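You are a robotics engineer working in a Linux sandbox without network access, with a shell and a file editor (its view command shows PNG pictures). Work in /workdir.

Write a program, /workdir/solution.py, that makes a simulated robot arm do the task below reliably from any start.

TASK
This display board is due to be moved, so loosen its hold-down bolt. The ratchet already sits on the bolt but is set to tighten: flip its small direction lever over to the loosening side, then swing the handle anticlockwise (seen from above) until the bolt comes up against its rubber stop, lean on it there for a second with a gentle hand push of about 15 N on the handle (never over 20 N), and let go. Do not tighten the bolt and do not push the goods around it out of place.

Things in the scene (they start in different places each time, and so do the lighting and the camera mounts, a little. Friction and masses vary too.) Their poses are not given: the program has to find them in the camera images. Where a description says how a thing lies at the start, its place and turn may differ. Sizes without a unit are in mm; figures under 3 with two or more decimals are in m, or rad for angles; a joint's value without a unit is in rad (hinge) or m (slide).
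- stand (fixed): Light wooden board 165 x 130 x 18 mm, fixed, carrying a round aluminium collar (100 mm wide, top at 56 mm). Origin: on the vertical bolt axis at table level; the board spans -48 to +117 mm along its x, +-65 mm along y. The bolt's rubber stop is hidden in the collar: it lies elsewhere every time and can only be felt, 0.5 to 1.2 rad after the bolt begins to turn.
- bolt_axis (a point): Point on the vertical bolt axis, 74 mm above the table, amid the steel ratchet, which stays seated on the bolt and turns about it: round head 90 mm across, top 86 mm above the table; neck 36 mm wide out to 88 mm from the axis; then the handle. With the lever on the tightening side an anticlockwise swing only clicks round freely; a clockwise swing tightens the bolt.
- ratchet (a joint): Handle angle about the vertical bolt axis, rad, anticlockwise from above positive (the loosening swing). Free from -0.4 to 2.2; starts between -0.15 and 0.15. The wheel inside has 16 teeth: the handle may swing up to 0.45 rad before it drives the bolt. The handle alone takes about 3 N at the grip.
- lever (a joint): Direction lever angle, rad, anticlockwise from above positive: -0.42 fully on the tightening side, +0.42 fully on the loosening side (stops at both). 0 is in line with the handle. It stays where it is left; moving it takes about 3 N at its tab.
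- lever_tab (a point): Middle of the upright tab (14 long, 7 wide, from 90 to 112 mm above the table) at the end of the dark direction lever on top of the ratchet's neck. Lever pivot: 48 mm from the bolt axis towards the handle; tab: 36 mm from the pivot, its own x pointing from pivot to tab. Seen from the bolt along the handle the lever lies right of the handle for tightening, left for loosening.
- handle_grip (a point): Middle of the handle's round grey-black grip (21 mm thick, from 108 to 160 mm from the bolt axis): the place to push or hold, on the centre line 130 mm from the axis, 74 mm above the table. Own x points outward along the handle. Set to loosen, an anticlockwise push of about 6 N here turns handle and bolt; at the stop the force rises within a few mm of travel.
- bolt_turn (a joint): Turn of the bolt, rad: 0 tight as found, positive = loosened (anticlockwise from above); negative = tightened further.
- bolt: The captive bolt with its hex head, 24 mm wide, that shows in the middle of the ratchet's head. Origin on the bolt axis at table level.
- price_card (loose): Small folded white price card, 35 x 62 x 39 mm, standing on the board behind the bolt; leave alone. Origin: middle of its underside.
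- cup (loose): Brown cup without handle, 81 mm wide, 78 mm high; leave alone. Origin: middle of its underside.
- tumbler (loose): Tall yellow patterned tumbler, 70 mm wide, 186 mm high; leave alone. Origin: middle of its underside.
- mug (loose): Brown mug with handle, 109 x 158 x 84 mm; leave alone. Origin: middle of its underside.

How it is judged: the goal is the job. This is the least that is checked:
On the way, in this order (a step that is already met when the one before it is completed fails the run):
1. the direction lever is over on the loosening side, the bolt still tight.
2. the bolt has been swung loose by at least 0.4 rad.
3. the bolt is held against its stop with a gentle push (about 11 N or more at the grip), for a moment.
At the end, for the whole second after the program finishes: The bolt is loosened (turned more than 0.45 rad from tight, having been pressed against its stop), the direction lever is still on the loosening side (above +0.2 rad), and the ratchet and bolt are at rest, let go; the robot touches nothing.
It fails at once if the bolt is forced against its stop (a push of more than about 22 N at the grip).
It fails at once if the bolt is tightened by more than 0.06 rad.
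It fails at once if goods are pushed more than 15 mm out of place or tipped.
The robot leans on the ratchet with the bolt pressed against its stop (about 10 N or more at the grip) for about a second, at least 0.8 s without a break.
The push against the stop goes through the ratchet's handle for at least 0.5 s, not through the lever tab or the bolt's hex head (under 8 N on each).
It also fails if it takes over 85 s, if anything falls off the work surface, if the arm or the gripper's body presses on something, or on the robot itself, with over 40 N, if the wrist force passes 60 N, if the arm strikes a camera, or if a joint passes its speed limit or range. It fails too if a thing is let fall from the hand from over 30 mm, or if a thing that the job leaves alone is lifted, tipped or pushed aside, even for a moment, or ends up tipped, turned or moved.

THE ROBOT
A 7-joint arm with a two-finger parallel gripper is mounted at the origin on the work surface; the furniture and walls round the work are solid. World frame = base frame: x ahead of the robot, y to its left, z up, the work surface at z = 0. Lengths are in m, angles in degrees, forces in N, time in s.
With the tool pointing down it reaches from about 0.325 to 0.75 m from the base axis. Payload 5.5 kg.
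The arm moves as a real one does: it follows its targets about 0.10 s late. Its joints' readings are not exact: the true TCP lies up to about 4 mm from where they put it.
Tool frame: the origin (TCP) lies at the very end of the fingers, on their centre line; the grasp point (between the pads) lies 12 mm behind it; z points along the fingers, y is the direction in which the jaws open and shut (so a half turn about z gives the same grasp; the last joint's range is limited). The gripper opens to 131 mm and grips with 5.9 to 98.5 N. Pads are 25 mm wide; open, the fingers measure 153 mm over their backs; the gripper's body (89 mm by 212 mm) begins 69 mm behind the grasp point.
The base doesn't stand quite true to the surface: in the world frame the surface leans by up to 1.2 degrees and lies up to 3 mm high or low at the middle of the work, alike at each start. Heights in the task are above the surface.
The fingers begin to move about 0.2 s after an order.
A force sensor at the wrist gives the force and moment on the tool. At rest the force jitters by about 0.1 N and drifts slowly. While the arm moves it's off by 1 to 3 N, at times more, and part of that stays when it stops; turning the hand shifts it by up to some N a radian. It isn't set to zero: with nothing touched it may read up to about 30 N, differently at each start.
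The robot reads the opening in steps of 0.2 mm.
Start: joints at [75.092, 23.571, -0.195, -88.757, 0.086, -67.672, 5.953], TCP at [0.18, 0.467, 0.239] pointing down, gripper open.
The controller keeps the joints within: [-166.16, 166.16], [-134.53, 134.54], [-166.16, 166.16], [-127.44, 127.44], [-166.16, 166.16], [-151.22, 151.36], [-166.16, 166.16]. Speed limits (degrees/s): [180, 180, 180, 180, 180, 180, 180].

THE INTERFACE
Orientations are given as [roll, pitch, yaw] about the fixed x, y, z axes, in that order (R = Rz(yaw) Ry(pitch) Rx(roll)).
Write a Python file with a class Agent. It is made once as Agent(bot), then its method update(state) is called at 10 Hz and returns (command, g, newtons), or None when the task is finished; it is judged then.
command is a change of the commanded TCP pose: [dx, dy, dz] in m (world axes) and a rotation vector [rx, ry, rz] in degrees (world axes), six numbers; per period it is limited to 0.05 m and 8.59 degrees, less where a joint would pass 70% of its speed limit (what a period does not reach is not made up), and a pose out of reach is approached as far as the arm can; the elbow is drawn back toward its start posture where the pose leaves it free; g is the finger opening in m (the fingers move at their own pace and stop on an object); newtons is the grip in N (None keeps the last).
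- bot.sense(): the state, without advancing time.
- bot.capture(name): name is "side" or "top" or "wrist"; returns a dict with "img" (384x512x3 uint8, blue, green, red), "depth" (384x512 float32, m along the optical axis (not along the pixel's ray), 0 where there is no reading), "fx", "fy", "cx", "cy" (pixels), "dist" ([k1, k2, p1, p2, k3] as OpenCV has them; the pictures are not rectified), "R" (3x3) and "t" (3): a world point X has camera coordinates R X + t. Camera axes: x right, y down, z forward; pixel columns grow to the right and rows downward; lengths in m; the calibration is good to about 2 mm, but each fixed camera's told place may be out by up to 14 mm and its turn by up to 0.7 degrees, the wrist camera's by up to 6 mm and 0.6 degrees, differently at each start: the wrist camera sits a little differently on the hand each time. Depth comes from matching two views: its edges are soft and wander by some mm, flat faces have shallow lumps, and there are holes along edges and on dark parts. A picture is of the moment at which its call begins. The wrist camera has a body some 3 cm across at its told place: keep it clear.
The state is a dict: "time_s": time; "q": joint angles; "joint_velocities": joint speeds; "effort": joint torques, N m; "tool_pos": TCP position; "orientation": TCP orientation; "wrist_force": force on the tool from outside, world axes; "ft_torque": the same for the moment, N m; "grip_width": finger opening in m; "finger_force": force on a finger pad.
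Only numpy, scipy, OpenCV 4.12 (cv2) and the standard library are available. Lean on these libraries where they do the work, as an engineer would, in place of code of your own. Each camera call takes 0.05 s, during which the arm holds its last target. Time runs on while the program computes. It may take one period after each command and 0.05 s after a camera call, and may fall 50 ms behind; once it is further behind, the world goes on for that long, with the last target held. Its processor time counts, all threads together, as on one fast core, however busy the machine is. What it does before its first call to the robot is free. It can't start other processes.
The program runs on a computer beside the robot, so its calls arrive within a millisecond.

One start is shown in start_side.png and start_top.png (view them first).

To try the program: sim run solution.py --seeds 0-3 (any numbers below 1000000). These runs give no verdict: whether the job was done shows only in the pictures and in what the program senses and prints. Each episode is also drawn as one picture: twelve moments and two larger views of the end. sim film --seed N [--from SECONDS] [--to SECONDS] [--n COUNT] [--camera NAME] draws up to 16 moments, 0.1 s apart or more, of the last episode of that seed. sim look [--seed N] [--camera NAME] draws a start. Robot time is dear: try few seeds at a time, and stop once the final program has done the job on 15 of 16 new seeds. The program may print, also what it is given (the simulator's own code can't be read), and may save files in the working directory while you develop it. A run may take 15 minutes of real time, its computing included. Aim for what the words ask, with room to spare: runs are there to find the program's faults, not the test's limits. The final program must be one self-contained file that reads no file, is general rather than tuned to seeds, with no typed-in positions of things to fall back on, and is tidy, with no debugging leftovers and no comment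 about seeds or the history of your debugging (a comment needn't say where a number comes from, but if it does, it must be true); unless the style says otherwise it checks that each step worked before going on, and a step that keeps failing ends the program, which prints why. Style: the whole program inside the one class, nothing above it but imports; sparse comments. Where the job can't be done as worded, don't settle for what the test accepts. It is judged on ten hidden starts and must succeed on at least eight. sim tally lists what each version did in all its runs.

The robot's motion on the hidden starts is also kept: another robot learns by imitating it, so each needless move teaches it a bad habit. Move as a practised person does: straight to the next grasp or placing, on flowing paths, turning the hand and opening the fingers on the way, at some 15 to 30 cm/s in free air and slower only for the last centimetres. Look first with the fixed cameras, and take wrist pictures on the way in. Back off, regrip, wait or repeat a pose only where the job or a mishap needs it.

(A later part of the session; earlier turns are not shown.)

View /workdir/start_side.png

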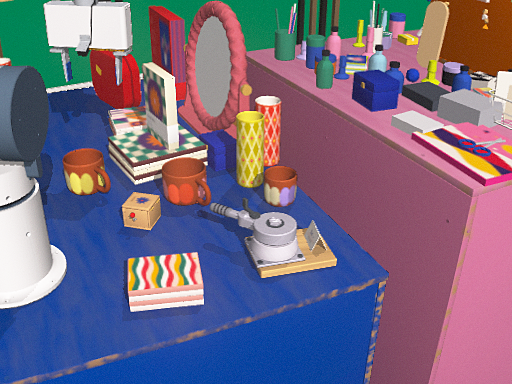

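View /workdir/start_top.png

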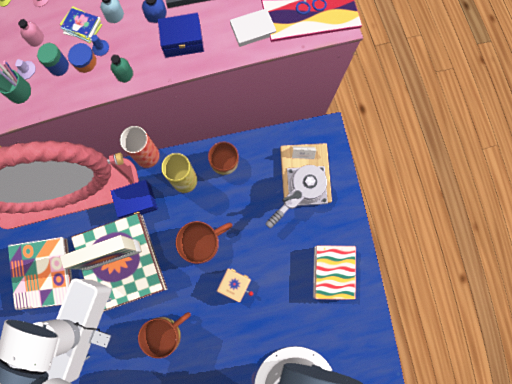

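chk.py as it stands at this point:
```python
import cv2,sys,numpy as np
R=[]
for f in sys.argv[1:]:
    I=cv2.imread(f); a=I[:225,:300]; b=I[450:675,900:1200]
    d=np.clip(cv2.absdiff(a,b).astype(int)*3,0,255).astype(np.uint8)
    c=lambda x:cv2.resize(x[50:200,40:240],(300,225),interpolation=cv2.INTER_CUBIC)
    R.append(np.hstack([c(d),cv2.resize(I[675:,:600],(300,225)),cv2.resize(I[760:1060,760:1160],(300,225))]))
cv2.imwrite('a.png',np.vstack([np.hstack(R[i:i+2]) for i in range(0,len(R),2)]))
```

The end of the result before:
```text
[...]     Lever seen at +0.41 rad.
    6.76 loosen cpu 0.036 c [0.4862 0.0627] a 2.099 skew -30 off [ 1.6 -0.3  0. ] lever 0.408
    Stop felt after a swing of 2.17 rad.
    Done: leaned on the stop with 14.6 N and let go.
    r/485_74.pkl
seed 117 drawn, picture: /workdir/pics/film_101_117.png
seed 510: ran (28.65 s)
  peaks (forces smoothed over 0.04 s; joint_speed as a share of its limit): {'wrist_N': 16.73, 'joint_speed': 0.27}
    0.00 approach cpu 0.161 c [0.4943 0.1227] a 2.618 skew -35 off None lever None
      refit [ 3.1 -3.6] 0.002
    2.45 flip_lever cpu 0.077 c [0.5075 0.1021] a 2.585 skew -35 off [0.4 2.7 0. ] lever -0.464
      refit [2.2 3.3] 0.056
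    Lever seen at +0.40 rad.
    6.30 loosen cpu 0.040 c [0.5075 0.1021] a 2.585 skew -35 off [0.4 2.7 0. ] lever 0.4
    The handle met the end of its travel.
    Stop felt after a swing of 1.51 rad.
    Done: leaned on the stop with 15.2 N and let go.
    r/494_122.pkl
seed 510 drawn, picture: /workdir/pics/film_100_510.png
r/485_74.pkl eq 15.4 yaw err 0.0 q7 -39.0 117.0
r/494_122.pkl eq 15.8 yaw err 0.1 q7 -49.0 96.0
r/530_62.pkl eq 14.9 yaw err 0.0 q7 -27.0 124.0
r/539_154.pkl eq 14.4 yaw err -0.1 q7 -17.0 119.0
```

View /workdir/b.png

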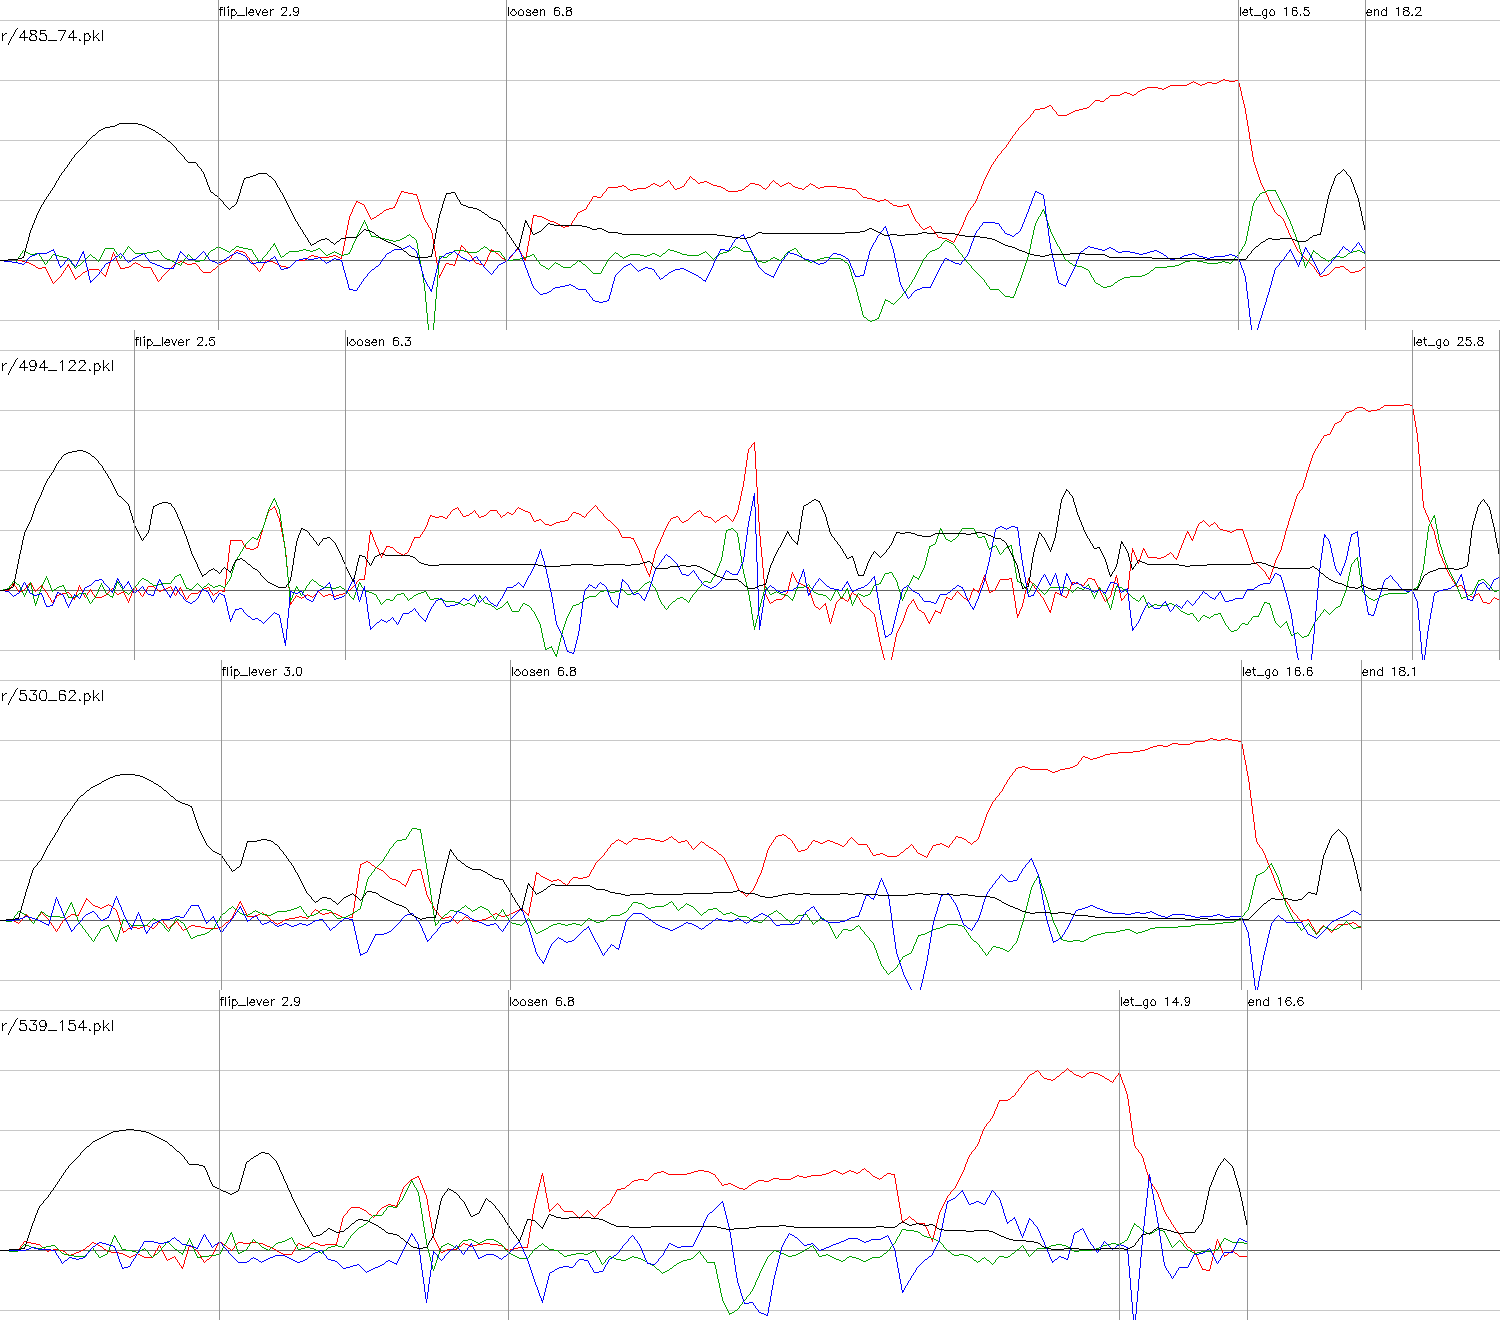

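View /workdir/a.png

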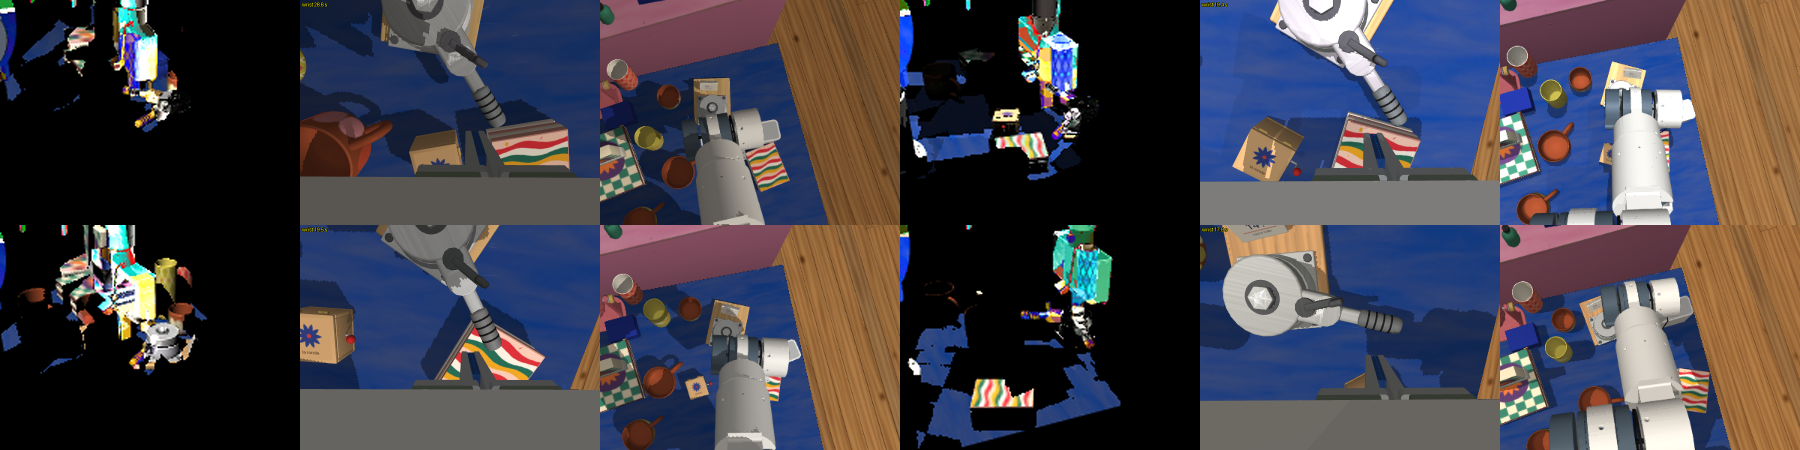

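```bash
cd /workdir; python3 - <<'E'
import cv2,numpy as np,glob
I=cv2.imread(glob.glob('pics/film_101_117.png')[0]); c=lambda x:cv2.resize(x[50:150,100:220],None,fx=5,fy=5,interpolation=0)
cv2.imwrite('b.png',np.hstack([c(I[:225,:300]),c(I[450:675,900:1200])]))
E
for r in 600-607 608-615; do sim run solution.py --seeds $r | grep -v "printed\|drawn"; done; python3 chk.py $(ls pics/film_*_60[0-7].png); cp a.png c.png; python3 chk.py $(ls pics/film_*_60[89].png pics/film_*_61[0-5].png)
```

View /workdir/b.png

View /workdir/c.png

View /workdir/a.png

```text
seed 600: ran (17.31 s, 0.06 s of it while the program computed)
  peaks (forces smoothed over 0.04 s; joint_speed as a share of its limit): {'wrist_N': 16.37, 'joint_speed': 0.21}
    Lever seen at +0.37 rad.
    Stop felt after a swing of 1.50 rad.
    Done: leaned on the stop with 14.7 N and let go.
seed 601: ran (17.62 s, 0.07 s of it while the program computed)
  peaks (forces smoothed over 0.04 s; joint_speed as a share of its limit): {'wrist_N': 16.22, 'joint_speed': 0.2}
    Lever seen at +0.36 rad.
    Stop felt after a swing of 1.78 rad.
    Done: leaned on the stop with 14.5 N and let go.
seed 602: ran (17.85 s)
  peaks (forces smoothed over 0.04 s; joint_speed as a share of its limit): {'wrist_N': 15.84, 'joint_speed': 0.19}
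    Lever seen at +0.37 rad.
    Stop felt after a swing of 2.08 rad.
    Done: leaned on the stop with 14.8 N and let go.
seed 603: ran (16.12 s, 0.07 s of it while the program computed)
  peaks (forces smoothed over 0.04 s; joint_speed as a share of its limit): {'wrist_N': 17.34, 'joint_speed': 0.19}
    Lever seen at +0.38 rad.
    Stop felt after a swing of 1.59 rad.
    Done: leaned on the stop with 14.5 N and let go.
seed 604: ran (17.6 s, 0.05 s of it while the program computed)
  peaks (forces smoothed over 0.04 s; joint_speed as a share of its limit): {'wrist_N': 14.65, 'joint_speed': 0.19}
    Lever seen at +0.38 rad.
    Stop felt after a swing of 1.96 rad.
    Done: leaned on the stop with 14.3 N and let go.
seed 605: ran (17.4 s, 0.05 s of it while the program computed)
  peaks (forces smoothed over 0.04 s; joint_speed as a share of its limit): {'wrist_N': 15.72, 'joint_speed': 0.19}
    Lever seen at +0.37 rad.
    Stop felt after a swing of 1.87 rad.
    Done: leaned on the stop with 14.3 N and let go.
seed 606: ran (18.95 s)
  peaks (forces smoothed over 0.04 s; joint_speed as a share of its limit): {'wrist_N': 14.97, 'joint_speed': 0.19}
    Lever seen at +0.35 rad.
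    Stop felt after a swing of 2.15 rad.
    Done: leaned on the stop with 14.4 N and let go.
seed 607: ran (17.03 s, 0.08 s of it while the program computed)
  peaks (forces smoothed over 0.04 s; joint_speed as a share of its limit): {'wrist_N': 17.79, 'joint_speed': 0.24}
    Lever seen at +0.40 rad.
    Stop felt after a swing of 1.79 rad.
    Done: leaned on the stop with 15.3 N and let go.
8 run
seed 608: ran (16.51 s, 0.06 s of it while the program computed)
  peaks (forces smoothed over 0.04 s; joint_speed as a share of its limit): {'wrist_N': 15.7, 'joint_speed': 0.18}
    Lever seen at +0.36 rad.
    Stop felt after a swing of 1.69 rad.
    Done: leaned on the stop with 14.8 N and let go.
seed 609: ran (16.52 s, 0.07 s of it while the program computed)
  peaks (forces smoothed over 0.04 s; joint_speed as a share of its limit): {'wrist_N': 15.22, 'joint_speed': 0.19}
    Lever seen at +0.37 rad.
    Stop felt after a swing of 1.60 rad.
    Done: leaned on the stop with 14.8 N and let go.
seed 610: ran (17.61 s, 0.06 s of it while the program computed)
  peaks (forces smoothed over 0.04 s; joint_speed as a share of its limit): {'wrist_N': 15.89, 'joint_speed': 0.19}
    Lever seen at +0.37 rad.
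    Stop felt after a swing of 1.99 rad.
    Done: leaned on the stop with 14.8 N and let go.
seed 611: ran (16.92 s, 0.07 s of it while the program computed)
  peaks (forces smoothed over 0.04 s; joint_speed as a share of its limit): {'wrist_N': 16.13, 'joint_speed': 0.19}
    Lever seen at +0.37 rad.
    Stop felt after a swing of 1.79 rad.
    Done: leaned on the stop with 14.5 N and let go.
seed 612: ran (16.65 s)
  peaks (forces smoothed over 0.04 s; joint_speed as a share of its limit): {'wrist_N': 15.92, 'joint_speed': 0.3}
    Lever seen at +0.44 rad.
    Stop felt after a swing of 1.67 rad.
    Done: leaned on the stop with 14.8 N and let go.
seed 613: ran (17.94 s, 0.09 s of it while the program computed)
  peaks (forces smoothed over 0.04 s; joint_speed as a share of its limit): {'wrist_N': 15.86, 'joint_speed': 0.18}
    Lever seen at +0.37 rad.
    Stop felt after a swing of 2.08 rad.
    Done: leaned on the stop with 14.6 N and let go.
seed 614: ran (20.12 s, 0.07 s of it while the program computed)
  peaks (forces smoothed over 0.04 s; joint_speed as a share of its limit): {'wrist_N': 15.97, 'joint_speed': 0.18}
    Lever seen at +0.37 rad.
    Stop felt after a swing of 2.24 rad.
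    Done: leaned on the stop with 15.1 N and let go.
seed 615: ran (17.01 s, 0.06 s of it while the program computed)
  peaks (forces smoothed over 0.04 s; joint_speed as a share of its limit): {'wrist_N': 16.54, 'joint_speed': 0.2}
    Lever seen at +0.38 rad.
    Stop felt after a swing of 1.76 rad.
    Done: leaned on the stop with 14.5 N and let go.
8 run
```

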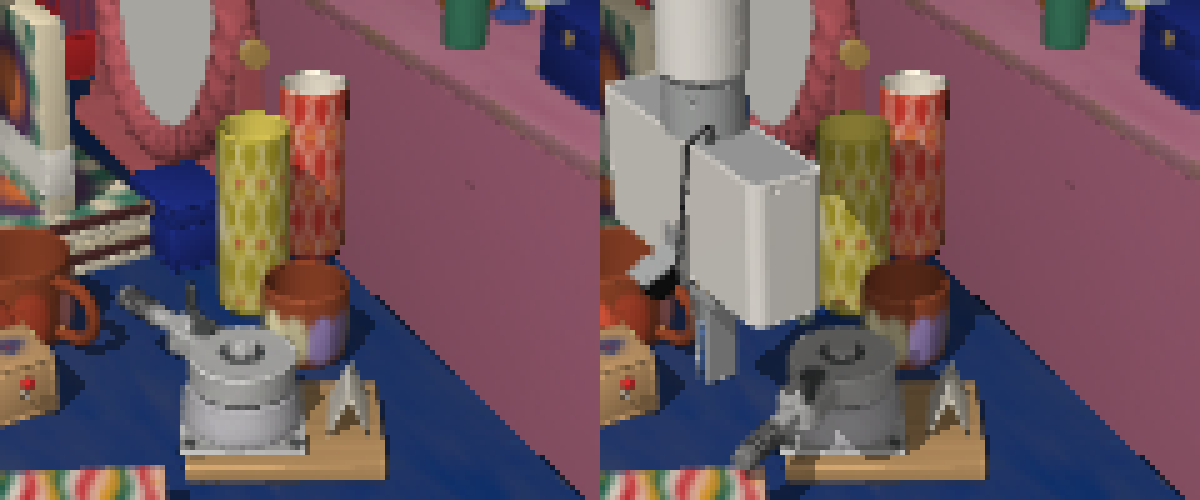

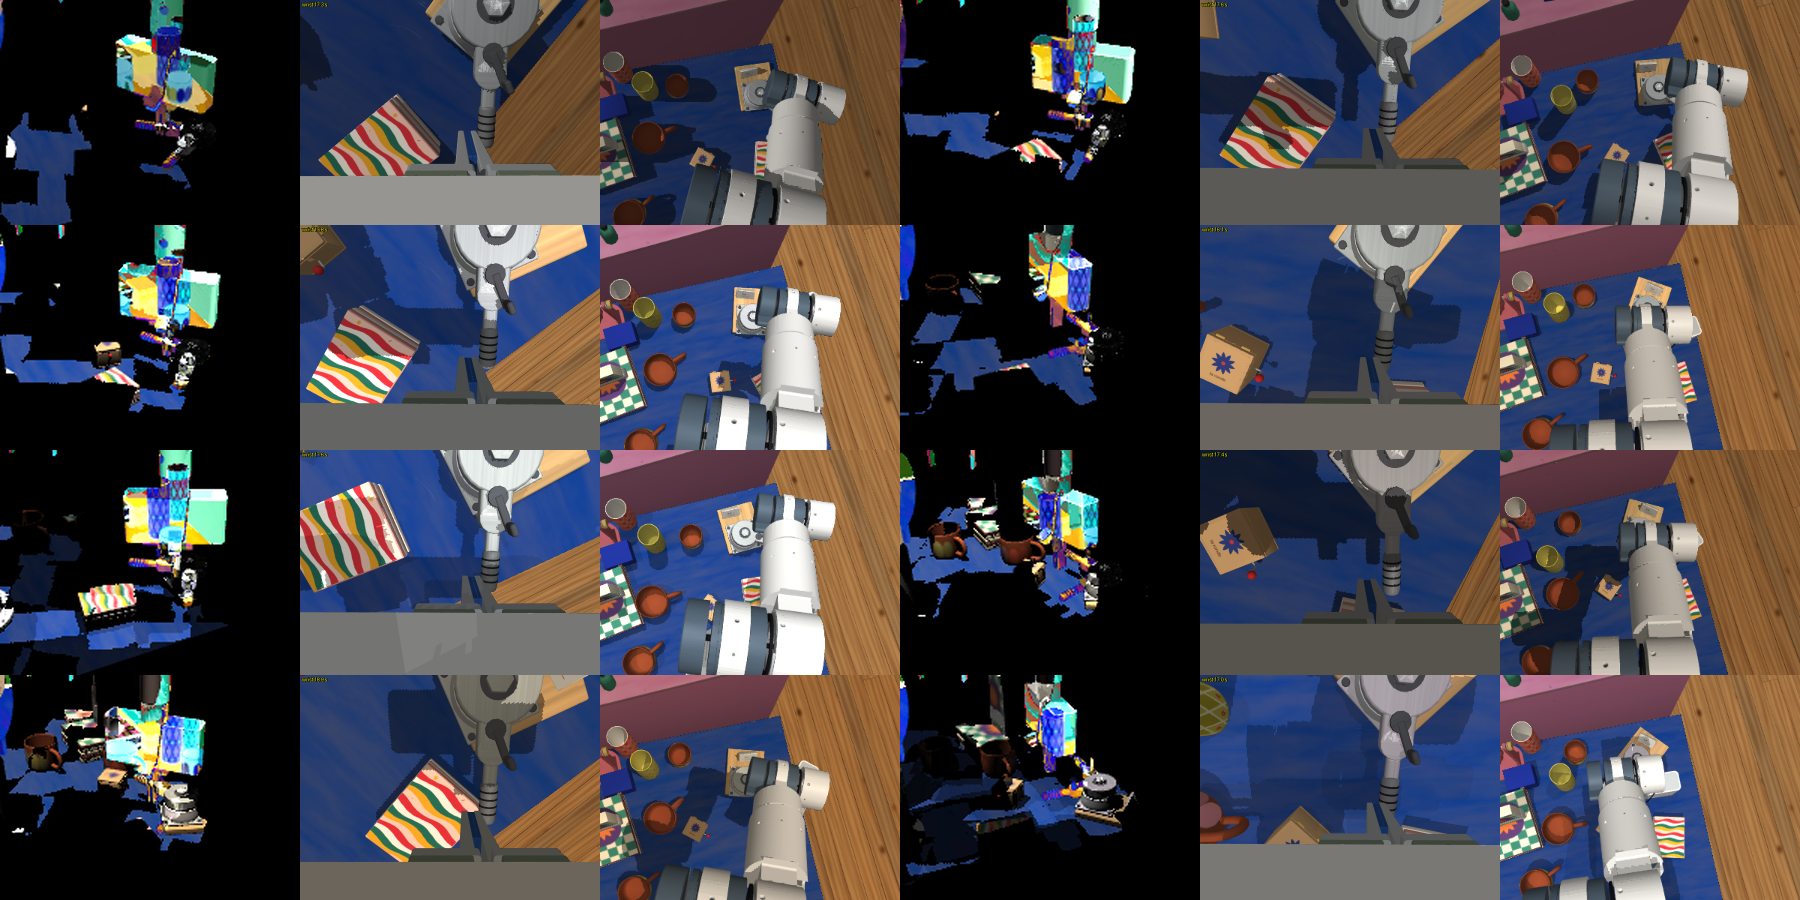

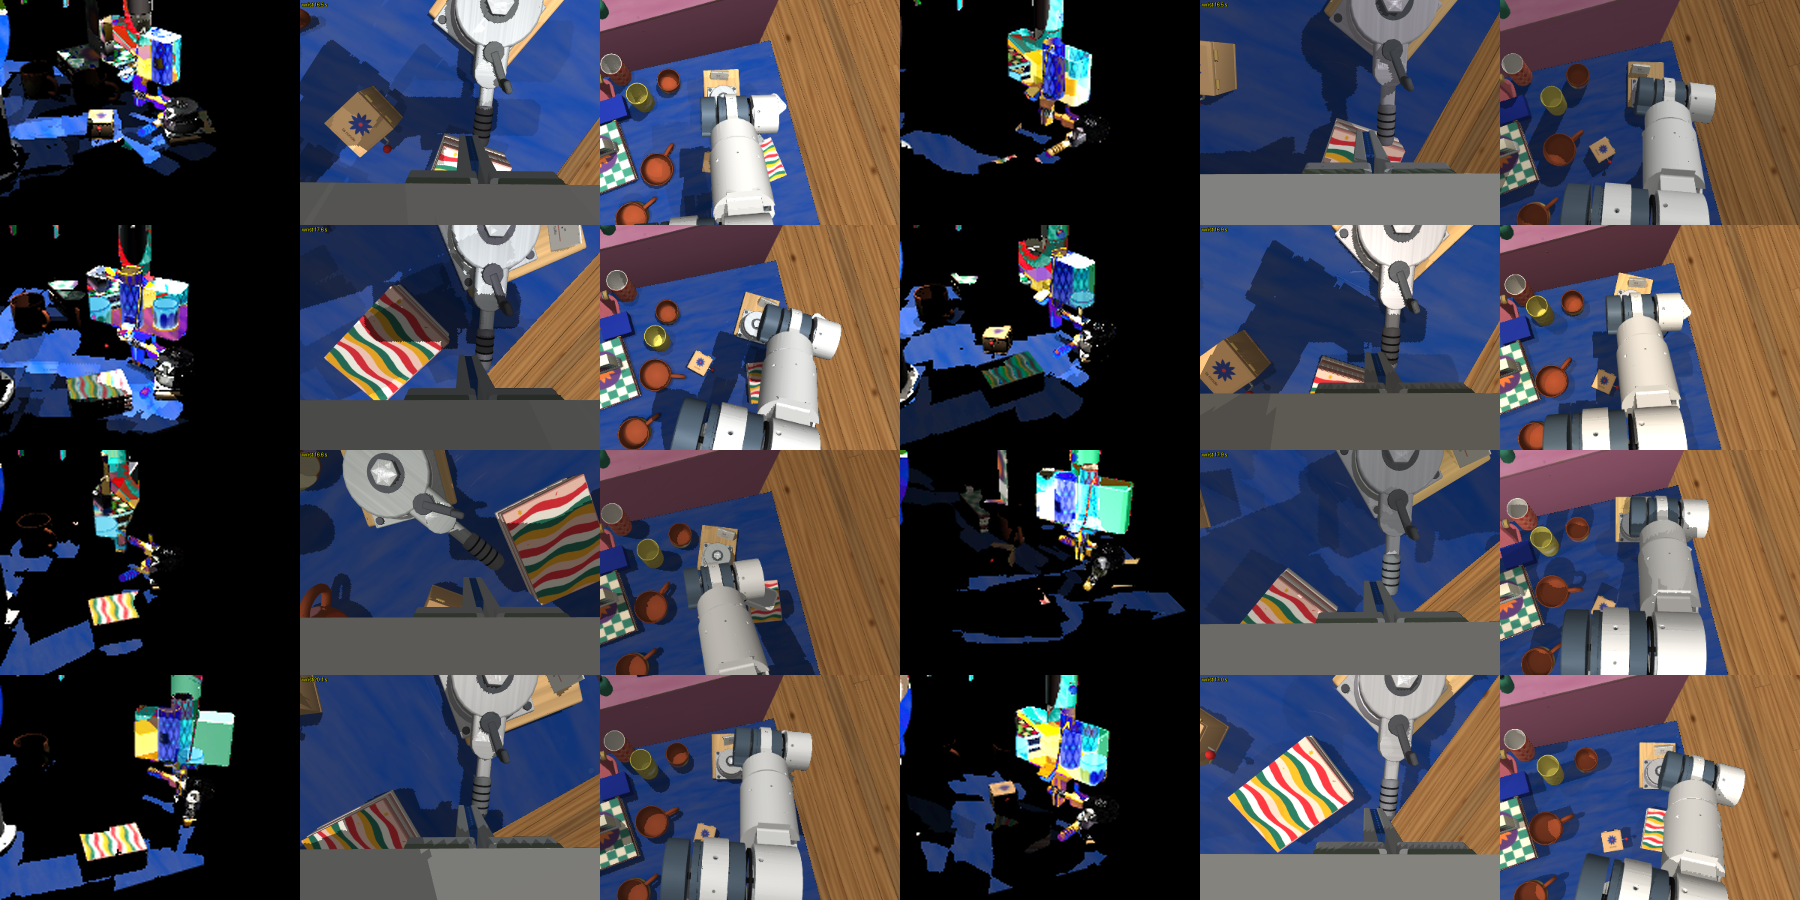

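```bash
cd /workdir && sim tally; ls; cat solution.py
```

```text
versions 1-8: 50 runs
version 9, solution.py: 8 runs, on seeds 200-207; peak wrist force 16 N, highest fall 0 mm, largest shift of a thing to be left alone 0 mm
version 10, solution.py: 8 runs, on seeds 300-307; peak wrist force 30 N, highest fall 0 mm, largest shift of a thing to be left alone 14 mm
version 11, dev.py: 1 runs, on seeds 303; peak wrist force 30 N, highest fall 0 mm, largest shift of a thing to be left alone 0 mm
version 12, dev.py: 4 runs, on seeds 106,116,121,303; peak wrist force 16 N, highest fall 0 mm, largest shift of a thing to be left alone 0 mm
version 13, dev.py: 4 runs, on seeds 423,429,446,448; peak wrist force 16 N, highest fall 0 mm, largest shift of a thing to be left alone 0 mm
version 14, dev2.py: 2 runs, on seeds 121,303; peak wrist force 28 N, highest fall 0 mm, largest shift of a thing to be left alone 0 mm
version 15, dev2.py: 1 runs, on seeds 121; peak wrist force 20 N, highest fall 0 mm, largest shift of a thing to be left alone 0 mm
version 16, dev.py: 2 runs, on seeds 121,303; peak wrist force 16 N, highest fall 0 mm, largest shift of a thing to be left alone 0 mm
version 17, solution.py: 16 runs, on seeds 500-515; peak wrist force 17 N, highest fall 0 mm, largest shift of a thing to be left alone 0 mm
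version 18, dev2.py: 1 runs, on seeds 510; peak wrist force 2 N, highest fall 0 mm, largest shift of a thing to be left alone 0 mm
version 19, dev.py: 4 runs, on seeds 6,112,117,510; peak wrist force 17 N, highest fall 0 mm, largest shift of a thing to be left alone 0 mm
version 20, solution.py as it stands: 16 runs, on seeds 600-615; peak wrist force 18 N, highest fall 0 mm, largest shift of a thing to be left alone 0 mm
a.png
b.png
bd.py
c.png
cap.py
chk.py
d
dbg.txt
dev.py
dev2.py
diag.txt
force.txt
h.png
hexf.sh
hh.py
hs.py
hx.py
hx2.py
hx3.py
hy.py
hz.py
lv.py
off.py
off2.py
off3.py
old
pe.py
pics
pl.py
probe.py
r
rect.py
sal.py
scr.py
sides.png
solution.py
start_side.png
start_top.png
stop.txt
tops.png
tr.py
v.py
v2.py
v3.py
v4.py
w
z.png
import cv2
import numpy as np
from scipy import ndimage
from scipy.interpolate import CubicSpline
from scipy.optimize import least_squares
from scipy.spatial.transform import Rotation


class Agent:
    """Flips the ratchet's lever, then swings its handle to the stop, both with the shut fingers.

    A pose is (x, y, z, yaw), tool pointing down. The handle's frame has its origin on the bolt
    axis, `out` along the handle and `left` towards the loosening swing.
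    """

    DT, MAX_YAW_STEP = 0.1, np.radians(8.5)
    HEAD_R = 0.045
    GRIP_OUT, GRIP_R = 0.130, 0.0105
    PIVOT_OUT, LEVER_LENGTH = 0.048, 0.036
    TAB_OUT, TAB_LEFT, TAB_HALF = 0.081, 0.0147, 0.006
    TIP_HALF = np.array([0.0125, 0.008])
    BODY_HALF, BODY_ABOVE = np.array([0.0445, 0.106]), 0.081
    LOOK_HEIGHT, TAB_HEIGHT, PUSH_HEIGHT = 0.205, 0.101, 0.067
    LOW, HIGH = 0.066, 0.12
    GAP = 0.008
    LEAN, DROOP = 15.0, 0.7

    class Failure(Exception):
        pass

    class OutOfTravel(Failure):
        pass

    def __init__(self, bot):
        self.bot = bot
        self.state = None
        self.forces = []
        self.rays = {}
        self.pose, self.velocity = None, np.zeros(4)
        self.surface = self.centre = self.angle = self.zero = None
        self.camera_offset = None
        self.skew = self.turn = 0.0
        self.give = np.zeros(2)
        self.script = self.run()

    def update(self, state):
        self.state = state
        self.forces.append(np.array(state["wrist_force"]))
        try:
            return next(self.script, None)
        except self.Failure as why:
            print(f"Stopped: {why}.")
            return None

    # The job

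    def run(self):
        self.pose = np.r_[self.state["tool_pos"], np.radians(self.state["orientation"][2])]
        yield from self.survey()
        yield from self.approach()
        try:
            yield from self.flip_lever()
            leaned = yield from self.loosen()
        except self.Failure:
            yield from self.let_go()
            raise
        yield from self.let_go()
        if np.linalg.norm(self.load()) > 5:
            raise self.Failure("the hand is not free after letting go")
        print(f"Done: leaned on the stop with {leaned:.1f} N and let go.")

    def survey(self):
        for _ in range(3):
            points, colours = self.cloud("top", 1)
            radius = np.hypot(points[:, 0], points[:, 1])
            in_reach = (radius > 0.2) & (radius < 0.85)
            grey = colours.min(axis=1) > 0.5 * colours.max(axis=1)
            self.fit_surface(points[in_reach])
            if self.find_ratchet(points[in_reach & (grey | (self.heights(points) < self.LOW))]):
                self.choose_skew(points)
                return
            yield self.step(self.pose)
        raise self.Failure("the top camera does not show the ratchet")

    def approach(self):
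        above = self.place(0.072, -0.055, self.LOOK_HEIGHT)
        heading = above - self.pose
        distance = np.linalg.norm(heading[:3])
        onward = np.r_[0.03 * heading[:2] / distance, -0.09, 0]
        duration = max(0.3 + distance / 0.23, 1.5 * self.DT * abs(heading[3]) / self.MAX_YAW_STEP)
        yield from self.glide([above], [duration], onward)
        for _ in range(3):
            points = self.wrist_cloud()
            self.fit_surface(points)
            points = self.within(points, 0.19)
            fit = self.find_ratchet(points) and self.fit_ratchet(points)
            if fit and abs(self.lever_angle(points, *fit)) < 0.6:
                self.centre, self.angle = fit
                return
            yield from self.glide([self.place(0.05, -0.06, self.LOOK_HEIGHT + 0.04)], [0.8])
        raise self.Failure("the wrist camera does not show the ratchet")

    def flip_lever(self):
        touch = -self.TAB_HALF - self.tip_reach()
        for overtravel in (0.002, 0.005, 0.008):
            self.tare()
            over, start = self.beside_tab(self.TAB_HEIGHT + 0.022), self.beside_tab(self.TAB_HEIGHT)
            if not (yield from self.glide([over, start], [0.7, 0.5], self.leftwards(0.02), limit=10)):
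                raise self.Failure("the fingers met something on their way down to the lever")
            middle = self.place(self.TAB_OUT + 0.003, touch, self.TAB_HEIGHT)
            end = self.place(self.TAB_OUT, touch + self.TAB_LEFT + overtravel, self.TAB_HEIGHT)
            yield from self.glide([middle, end], [0.6, 0.7], limit=10)

            away = self.place(0.112, -self.GRIP_R - self.tip_reach() - 0.002, self.TAB_HEIGHT)
            down = self.on_arc(-self.GAP / self.GRIP_OUT)
            if not (yield from self.glide([away, down], [0.6, 0.7], self.leftwards(0.01), limit=15)):
                raise self.Failure("the fingers met something on their way down to the handle")
            self.tare()
            points = self.wrist_cloud()
            fit = self.fit_ratchet(points) or (self.centre, self.angle)
            lever = self.lever_angle(points, *fit)
            print(f"Lever seen at {lever:+.2f} rad.")
            if lever > 0.29:
                return
            self.centre, self.angle = fit
            yield from self.glide([down + [0, 0, 0.07, 0]], [0.7])
        raise self.Failure("the lever does not go over to the loosening side")

    def loosen(self):
        self.turn = -self.GAP / self.GRIP_OUT
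        for stroke in range(3):
            if stroke:
                yield from self.ratchet_back()
            try:
                yield from self.swing()
                return (yield from self.lean())
            except self.OutOfTravel:
                print("The handle met the end of its travel.")
        raise self.Failure("the ratchet keeps skipping")

    def swing(self):
        # The ratchet may skip teeth under load, so only a firm push counts as the stop.
        while self.push() < self.LEAN - 0.7:
            yield self.press(0.0055)
        if self.turn < 0.45:
            raise self.Failure("the handle is blocked before the bolt is loose")
        print(f"Stop felt after a swing of {self.turn:.2f} rad.")

    def lean(self):
        held = []
        for _ in range(80):
            held = held + [self.push()] if abs(self.push() - self.LEAN) < 2.5 else []
            if len(held) * self.DT > 1.25:
                return np.mean(held)
            yield self.press(0.002)
        raise self.Failure("the push against the stop does not settle")

    def ratchet_back(self):
        yield from self.unload()
        touch = self.GRIP_R + self.tip_reach()
        turns = np.linspace(self.turn, 0.35, 7)[1:]
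        stroke = [self.place(self.GRIP_OUT, touch, self.PUSH_HEIGHT, turn) for turn in turns]
        yield from self.hop(touch + 0.012)
        if not (yield from self.glide(stroke, [0.8, 0.4, 0.4, 0.4, 0.4, 0.6], limit=14)):
            raise self.Failure("the handle does not click back")
        self.turn = turns[-1]
        yield from self.hop(-touch - 0.012)
        self.turn -= 0.012 / self.GRIP_OUT
        self.give = np.zeros(2)
        self.tare()

    def hop(self, left):
        over = self.PUSH_HEIGHT + 0.03
        poses = [self.place(self.GRIP_OUT, *spot, self.turn)
                 for spot in ((-left, over), (0.8 * left, over), (left, self.PUSH_HEIGHT))]
        if not (yield from self.glide(poses, [0.5, 0.5, 0.6], limit=15)):
            raise self.Failure("the fingers met something on their way over the handle")

    def unload(self):
        # The handle springs back a little, so follow it until the push is gone.
        end = max(self.turn - 0.4, 0)
        while self.turn > end and self.push() > 2.5:
            yield self.advance(-0.04)

    def let_go(self):
        yield from self.unload()
        back = self.leftwards(-1.0)
        clear, up = self.pose + 0.009 * back + [0, 0, 0.004, 0], self.pose + 0.015 * back + [0, 0, 0.07, 0]
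        yield from self.glide([clear, up], [0.3, 0.6])
        yield self.step(self.pose)

    # Motion and touch

    def step(self, pose):
        change = pose - self.pose
        change[3] = np.clip(change[3], -self.MAX_YAW_STEP, self.MAX_YAW_STEP)
        self.pose, self.velocity = self.pose + change, change / self.DT
        return np.r_[change[:3], 0, 0, np.degrees(change[3])], 0.0, 20.0

    def glide(self, poses, durations, end_velocity=(0, 0, 0, 0), limit=None):
        """Flow through the poses; False if the force on the hand passed `limit` on the way."""
        times = np.r_[0, np.cumsum(durations)]
        path = CubicSpline(times, [self.pose, *poses], bc_type=((1, self.velocity), (1, end_velocity)))
        for t in np.linspace(0, times[-1], round(times[-1] / self.DT) + 1)[1:]:
            yield self.step(path(t))
            if limit and np.linalg.norm(self.load()) > limit:
                self.velocity = np.zeros(4)
                return False
        return True

    def press(self, gain):
        """Swing on, the slower the nearer the push is to the wanted one."""
        if self.turn > 2.45 or self.state["time_s"] > 70:
            raise self.Failure("no stop was felt within the handle's swing")
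        if self.turn > 2.05 and self.push() > max(10.0, self.push(ago=2) + 3.5):
            raise self.OutOfTravel
        # Slower where the stop may lie, slowest where the handle's travel may end.
        top_speed = np.interp(self.turn, [0.3, 0.45, 1.95, 2.08], [0.055, 0.04, 0.04, 0.013])
        if self.turn > 2.08:
            gain = min(gain, 0.0025)
        return self.advance(min(gain * (self.LEAN + self.DROOP - self.push()), top_speed))

    def advance(self, speed):
        """One period round the bolt, yielding along the handle and upwards so the push stays square."""
        speed = min(speed, self.velocity @ self.leftwards(1.0) + 0.02)
        self.give = np.clip(self.give + 0.00006 * self.load()[[0, 2]], [-0.008, -0.003], [0.008, 0.004])
        self.turn += speed * self.DT / self.GRIP_OUT
        return self.step(self.on_arc(self.turn))

    def tare(self):
        self.zero = np.median(self.forces[-7:], axis=0)

    def load(self, ago=0):
        """Force on the hand as (out, left, up), now or some periods ago."""
        force = self.forces[-1 - ago] - self.zero
        return np.r_[self.axes(self.angle + self.turn) @ force[:2], force[2]]

    def push(self, ago=0):
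        return -self.load(ago)[1]

    # Geometry

    @staticmethod
    def axes(angle):
        c, s = np.cos(angle), np.sin(angle)
        return np.array([[c, s], [-s, c]])

    def leftwards(self, size):
        return np.r_[size * self.axes(self.angle + self.turn)[1], 0, 0]

    def place(self, out, left, height, turn=0.0):
        angle = self.angle + turn
        xy = self.centre + np.array([out, left]) @ self.axes(angle)
        return np.r_[xy, self.surface @ [*xy, 1] + height, angle - np.pi + self.skew]

    def tip_reach(self):
        return self.TIP_HALF @ np.abs([np.sin(self.skew), np.cos(self.skew)])

    def beside_tab(self, height):
        return self.place(self.TAB_OUT, -self.TAB_LEFT - self.TAB_HALF - self.tip_reach() - self.GAP, height)

    def on_arc(self, turn):
        # Skewed fingers touch with a corner, which lies off their centre line.
        corner = np.sign(self.skew) * self.TIP_HALF @ [np.cos(self.skew), -abs(np.sin(self.skew))]
        out, height = self.give + [self.GRIP_OUT - corner, self.PUSH_HEIGHT]
        return self.place(out, -self.GRIP_R - self.tip_reach(), height, turn)

    def choose_skew(self, points):
        """Turn the hand from square to the handle just enough for its body to clear tall goods."""
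        tall = self.within(points[self.heights(points) > 0.125], 0.3)

        def clearance(pose):
            reached = tall[tall[:, 2] > pose[2] + self.BODY_ABOVE - 0.02]
            outside = np.abs((reached[:, :2] - pose[:2]) @ self.axes(pose[3]).T) - self.BODY_HALF
            return np.linalg.norm(np.maximum(outside, 0), axis=1).min(initial=1.0)

        options = []
        for skew in np.radians(np.arange(-80, 31, 5)):
            self.skew = skew
            poses = [self.beside_tab(self.TAB_HEIGHT)] + [self.on_arc(t) for t in np.arange(-0.08, 2.4, 0.2)]
            last_joint = max(abs(np.arctan2(y, x) - yaw) for x, y, _, yaw in poses)
            if last_joint < np.radians(160):
                options.append((min(0.02, *map(clearance, poses)), -abs(skew), skew))
        room, _, self.skew = max(options, default=(0, 0, 0))
        if room <= 0:
            raise self.Failure("there is no room for the hand beside the handle")

    # Vision

    def cloud(self, name, stride):
        shot = self.bot.capture(name)
        depth = shot["depth"][::stride, ::stride].ravel()
        if name not in self.rays:
            rows, cols = shot["depth"].shape
            pixels = np.dstack(np.meshgrid(np.arange(0, cols, stride), np.arange(0, rows, stride)))
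            matrix = np.array([[shot["fx"], 0, shot["cx"]], [0, shot["fy"], shot["cy"]], [0, 0, 1]])
            flat = cv2.undistortPoints(pixels.reshape(-1, 1, 2).astype(float), matrix, np.array(shot["dist"]))
            self.rays[name] = np.c_[flat[:, 0], np.ones(len(flat))]
        points = (self.rays[name] * depth[:, None] - shot["t"]) @ np.array(shot["R"])
        return points[depth > 0], shot["img"][::stride, ::stride].reshape(-1, 3)[depth > 0]

    def wrist_cloud(self):
        """Points without the hand, shifted so that the shut fingers lie where the arm says."""
        points, _ = self.cloud("wrist", 2)
        tool = Rotation.from_euler("xyz", self.state["orientation"], degrees=True).as_matrix()
        x, y, z = ((points - self.state["tool_pos"]) @ tool).T
        fingers = (np.abs(x) < 0.022) & (np.abs(y) < 0.022) & (z < 0.012)
        if self.camera_offset is None:
            side = fingers & (z > -0.045) & (z < -0.008)
            if side.sum() < 50:
                raise self.Failure("the wrist camera does not show the shut fingers")
            face = np.median(x[side])
            middle = np.percentile(y[side & (np.abs(x - face) < 0.0015)], [4, 96]).mean()
            self.camera_offset = np.array([face - self.TIP_HALF[0], middle, 0])
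        return points[~fingers & (z > -0.06)] - tool @ self.camera_offset

    def within(self, points, radius):
        return points[np.linalg.norm(points[:, :2] - self.centre, axis=1) < radius]

    def heights(self, points):
        return points[:, 2] - points[:, :2] @ self.surface[:2] - self.surface[2]

    def fit_surface(self, points):
        low = points[np.abs(points[:, 2]) < 0.04][::8]
        design = np.c_[low[:, :2], np.ones(len(low))]
        self.surface = np.array([0, 0, np.median(low[:, 2])])
        for tolerance in (0.015, 0.01, 0.006, 0.004):
            flat = np.abs(self.heights(low)) < tolerance
            self.surface = np.linalg.lstsq(design[flat], low[flat, 2], rcond=None)[0]

    def plan(self, points, cell):
        """Plan views of what is about as high as the ratchet and of what is lower, and their origin."""
        corner = points[:, :2].min(axis=0) - 10 * cell
        cells = np.rint((points[:, :2] - corner) / cell).astype(int)
        height = self.heights(points)
        views = []
        for chosen in ((height > self.LOW) & (height < self.HIGH), height < self.LOW):
            view = np.zeros(cells.max(axis=0) + 10, np.uint8)
            view[tuple(cells[chosen].T)] = 1
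            views.append(cv2.morphologyEx(view, cv2.MORPH_CLOSE, np.ones((3, 3), np.uint8)))
        return *views, corner

    def find_ratchet(self, points):
        """Search for a free-standing disc with one thin arm; what is hidden counts neither way."""
        cell = 0.004
        high, low, corner = self.plan(points, cell)
        evidence = np.where(high, 0.5, -0.5 * low)
        radius = np.hypot(*np.mgrid[-18:19, -18:19]) * cell
        disc, ring = radius < self.HEAD_R - 0.002, (radius > self.HEAD_R + 0.004) & (radius < 0.066)
        roundness = cv2.filter2D(evidence, -1, disc / disc.sum() - ring / ring.sum(), borderType=cv2.BORDER_CONSTANT)
        angles = np.radians(np.arange(0, 360, 2))
        direction = np.exp(1j * angles)[:, None] / cell

        def filled(peak, left):
            line = complex(*peak) + direction * (np.arange(0.06, 0.15, 0.005) + 1j * left)
            return ndimage.map_coordinates(evidence, [line.real, line.imag], order=1).mean(axis=1)

        found = []
        for peak in np.argwhere((roundness == ndimage.maximum_filter(roundness, 9)) & (roundness > 0.3)):
            arm = np.mean([filled(peak, left) for left in (-0.006, 0, 0.006)], axis=0)
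            arm -= np.maximum(filled(peak, -0.03), filled(peak, 0.03))
            if arm.max() > 0.4:
                found.append((roundness[tuple(peak)] + arm.max(), corner + peak * cell, angles[arm.argmax()]))
        if found:
            _, self.centre, self.angle = max(found, key=lambda candidate: candidate[0])
        return bool(found)

    def fit_ratchet(self, points):
        """Axis and handle angle from a fit of the outline without the lever; None if it fits badly."""
        cell = 0.0015
        high, _, corner = self.plan(self.within(points, 0.17), cell)
        mask = ndimage.binary_fill_holes(high)
        inner = ndimage.binary_erosion(mask)
        edge, inside = corner + np.argwhere(mask & ~inner) * cell, corner + np.argwhere(inner) * cell

        def misfit(guess, xy):
            out, left = self.axes(guess[2]) @ (xy - guess[:2]).T
            return np.min([np.hypot(out, left) - self.HEAD_R,
                           np.hypot(out - np.clip(out, 0, 0.070), left) - 0.018,
                           np.hypot(out - np.clip(out, 0, 0.108), left) - 0.008,
                           np.hypot(out - np.clip(out, 0.116, 0.15), left) - self.GRIP_R], axis=0)

        offset = ((inside - self.centre) @ [1, 1j]) * np.exp(-1j * self.angle)
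        shank = (np.abs(np.abs(offset) - 0.102) < 0.006) & (np.abs(np.angle(offset)) < 0.55)
        if not shank.any():
            return None
        guess = np.r_[self.centre, self.angle + np.median(np.angle(offset[shank]))]
        for gate in (0.015, 0.005):
            out = (edge - guess[:2]) @ self.axes(guess[2])[0]
            used = edge[(np.abs(misfit(guess, edge)) < gate) & (np.abs(out - self.TAB_OUT) > 0.013)]
            if len(used) < 60:
                return None
            fit = least_squares(misfit, guess, args=(used,), loss="cauchy", f_scale=0.0015,
                                bounds=(guess - [0.02, 0.02, 0.3], guess + [0.02, 0.02, 0.3]),
                                x_scale=[1, 1, 10], max_nfev=15)
            guess = fit.x
        return (guess[:2], guess[2]) if np.median(np.abs(fit.fun)) < 0.002 else None

    def lever_angle(self, points, centre, angle):
        out, left = self.axes(angle) @ (points[:, :2] - centre).T
        height = self.heights(points)
        swept = np.abs(np.hypot(out - self.PIVOT_OUT, left) - self.LEVER_LENGTH) < 0.011
        tab = swept & (out > 0.065) & (height > 0.103) & (height < self.HIGH)
        return np.median(np.arctan2(left[tab], out[tab] - self.PIVOT_OUT)) if tab.sum() >= 8 else np.nan
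```

```bash
cd /workdir && sim tally --help 2>&1 | head -20; ls -la pics | grep -E "30[0-7]"; ls old r w d | head -80; cat chk.py; cat dev.py | head -60
```

```text
usage: sim tally [-h] [program]

positional arguments:
  program

options:
  -h, --help  show this help message and exit
-rw-r--r-- 1 agent agent  943051 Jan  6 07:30 film_109_604.png
-rw-r--r-- 1 agent agent  823033 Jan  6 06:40 film_13_0.png
-rw-r--r-- 1 agent agent  964066 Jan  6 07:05 film_66_300.png
-rw-r--r-- 1 agent agent  918983 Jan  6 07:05 film_66_301.png
-rw-r--r-- 1 agent agent  898387 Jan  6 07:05 film_66_302.png
-rw-r--r-- 1 agent agent  963287 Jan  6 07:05 film_66_303.png
-rw-r--r-- 1 agent agent  854399 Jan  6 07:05 film_66_304.png
-rw-r--r-- 1 agent agent  931484 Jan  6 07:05 film_66_305.png
-rw-r--r-- 1 agent agent  852498 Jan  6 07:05 film_66_306.png
-rw-r--r-- 1 agent agent  930657 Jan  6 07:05 film_66_307.png
-rw-r--r-- 1 agent agent  963287 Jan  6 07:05 film_67_303.png
-rw-r--r-- 1 agent agent  922301 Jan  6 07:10 film_68_116.png
-rw-r--r-- 1 agent agent  962912 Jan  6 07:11 film_70_303.png
-rw-r--r-- 1 agent agent  978476 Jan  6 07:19 film_76_303.png
-rw-r--r-- 1 agent agent  964777 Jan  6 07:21 film_80_303.png
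-rw-r--r-- 1 agent agent  824519 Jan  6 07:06 part_8_303.png
d:
c0.pkl
c1.pkl
c10.pkl
c11.pkl
c12.pkl
c13.pkl
c14.pkl
c15.pkl
c16.pkl
c17.pkl
c18.pkl
c19.pkl
c2.pkl
c20.pkl
c21.pkl
c22.pkl
c23.pkl
c24.pkl
c25.pkl
c26.pkl
c27.pkl
c28.pkl
c29.pkl
c3.pkl
c30.pkl
c31.pkl
c4.pkl
c5.pkl
c6.pkl
c7.pkl
c8.pkl
c9.pkl

old:
489_122.pkl
513_-51.pkl
527_-55.pkl
529_19.pkl
531_15.pkl
532_62.pkl
537_-48.pkl
540_154.pkl
543_-68.pkl
548_-9.pkl
548_-9.pkl.~1~
549_-59.pkl
550_94.pkl
550_94.pkl.~1~
558_-65.pkl
558_-65.pkl.~1~
574_-34.pkl
577_-29.pkl
577_-47.pkl
587_-1.pkl
592_26.pkl
diag550_94.pkl
diag558_-65.pkl

r:
485_74.pkl
494_122.pkl
530_62.pkl
539_154.pkl

w:
p549_94.pkl
p557_-65.pkl
p578_-26.pkl
import cv2,sys,numpy as np
R=[]
for f in sys.argv[1:]:
    I=cv2.imread(f); a=I[:225,:300]; b=I[450:675,900:1200]
    d=np.clip(cv2.absdiff(a,b).astype(int)*3,0,255).astype(np.uint8)
    c=lambda x:cv2.resize(x[50:200,40:240],(300,225),interpolation=cv2.INTER_CUBIC)
    R.append(np.hstack([c(d),cv2.resize(I[675:,:600],(300,225)),cv2.resize(I[760:1060,760:1160],(300,225))]))
cv2.imwrite('a.png',np.vstack([np.hstack(R[i:i+2]) for i in range(0,len(R),2)]))
import cv2
import numpy as np
from scipy import ndimage
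from scipy.interpolate import CubicSpline
from scipy.optimize import least_squares
from scipy.spatial.transform import Rotation


class Agent:
    """Flips the ratchet's lever, then swings its handle to the stop, both with the shut fingers.

    A pose is (x, y, z, yaw), tool pointing down. The handle's frame has its origin on the bolt
    axis, `out` along the handle and `left` towards the loosening swing.
    """

    DT, MAX_YAW_STEP = 0.1, np.radians(8.5)
    HEAD_R = 0.045
    GRIP_OUT, GRIP_R = 0.130, 0.0105
    PIVOT_OUT, LEVER_LENGTH = 0.048, 0.036
    TAB_OUT, TAB_LEFT, TAB_HALF = 0.081, 0.0147, 0.006
    TIP_HALF = np.array([0.0125, 0.008])
    BODY_HALF, BODY_ABOVE = np.array([0.0445, 0.106]), 0.081
    LOOK_HEIGHT, TAB_HEIGHT, PUSH_HEIGHT = 0.205, 0.101, 0.067
    LOW, HIGH = 0.066, 0.12
    GAP = 0.008
    LEAN, DROOP = 15.0, 0.7

    class Failure(Exception):
        pass

    class OutOfTravel(Failure):
        pass

    def __init__(self, bot):
        self.bot = bot
        self.state = None
        self.forces = []
        self.rays = {}
        self.pose, self.velocity = None, np.zeros(4)
        self.surface = self.centre = self.angle = self.zero = None
        self.camera_offset = None
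        self.skew = self.turn = 0.0
        self.give = np.zeros(2)
        self.script = self.run()

    def update(self, state):
        self.state = state
        self.forces.append(np.array(state["wrist_force"]))
        try:
            return next(self.script, None)
        except self.Failure as why:
            print(f"Stopped: {why}.")
            return None

    # The job

    def run(self):
        self.pose = np.r_[self.state["tool_pos"], np.radians(self.state["orientation"][2])]
        yield from self.survey()
        yield from self.approach()
```

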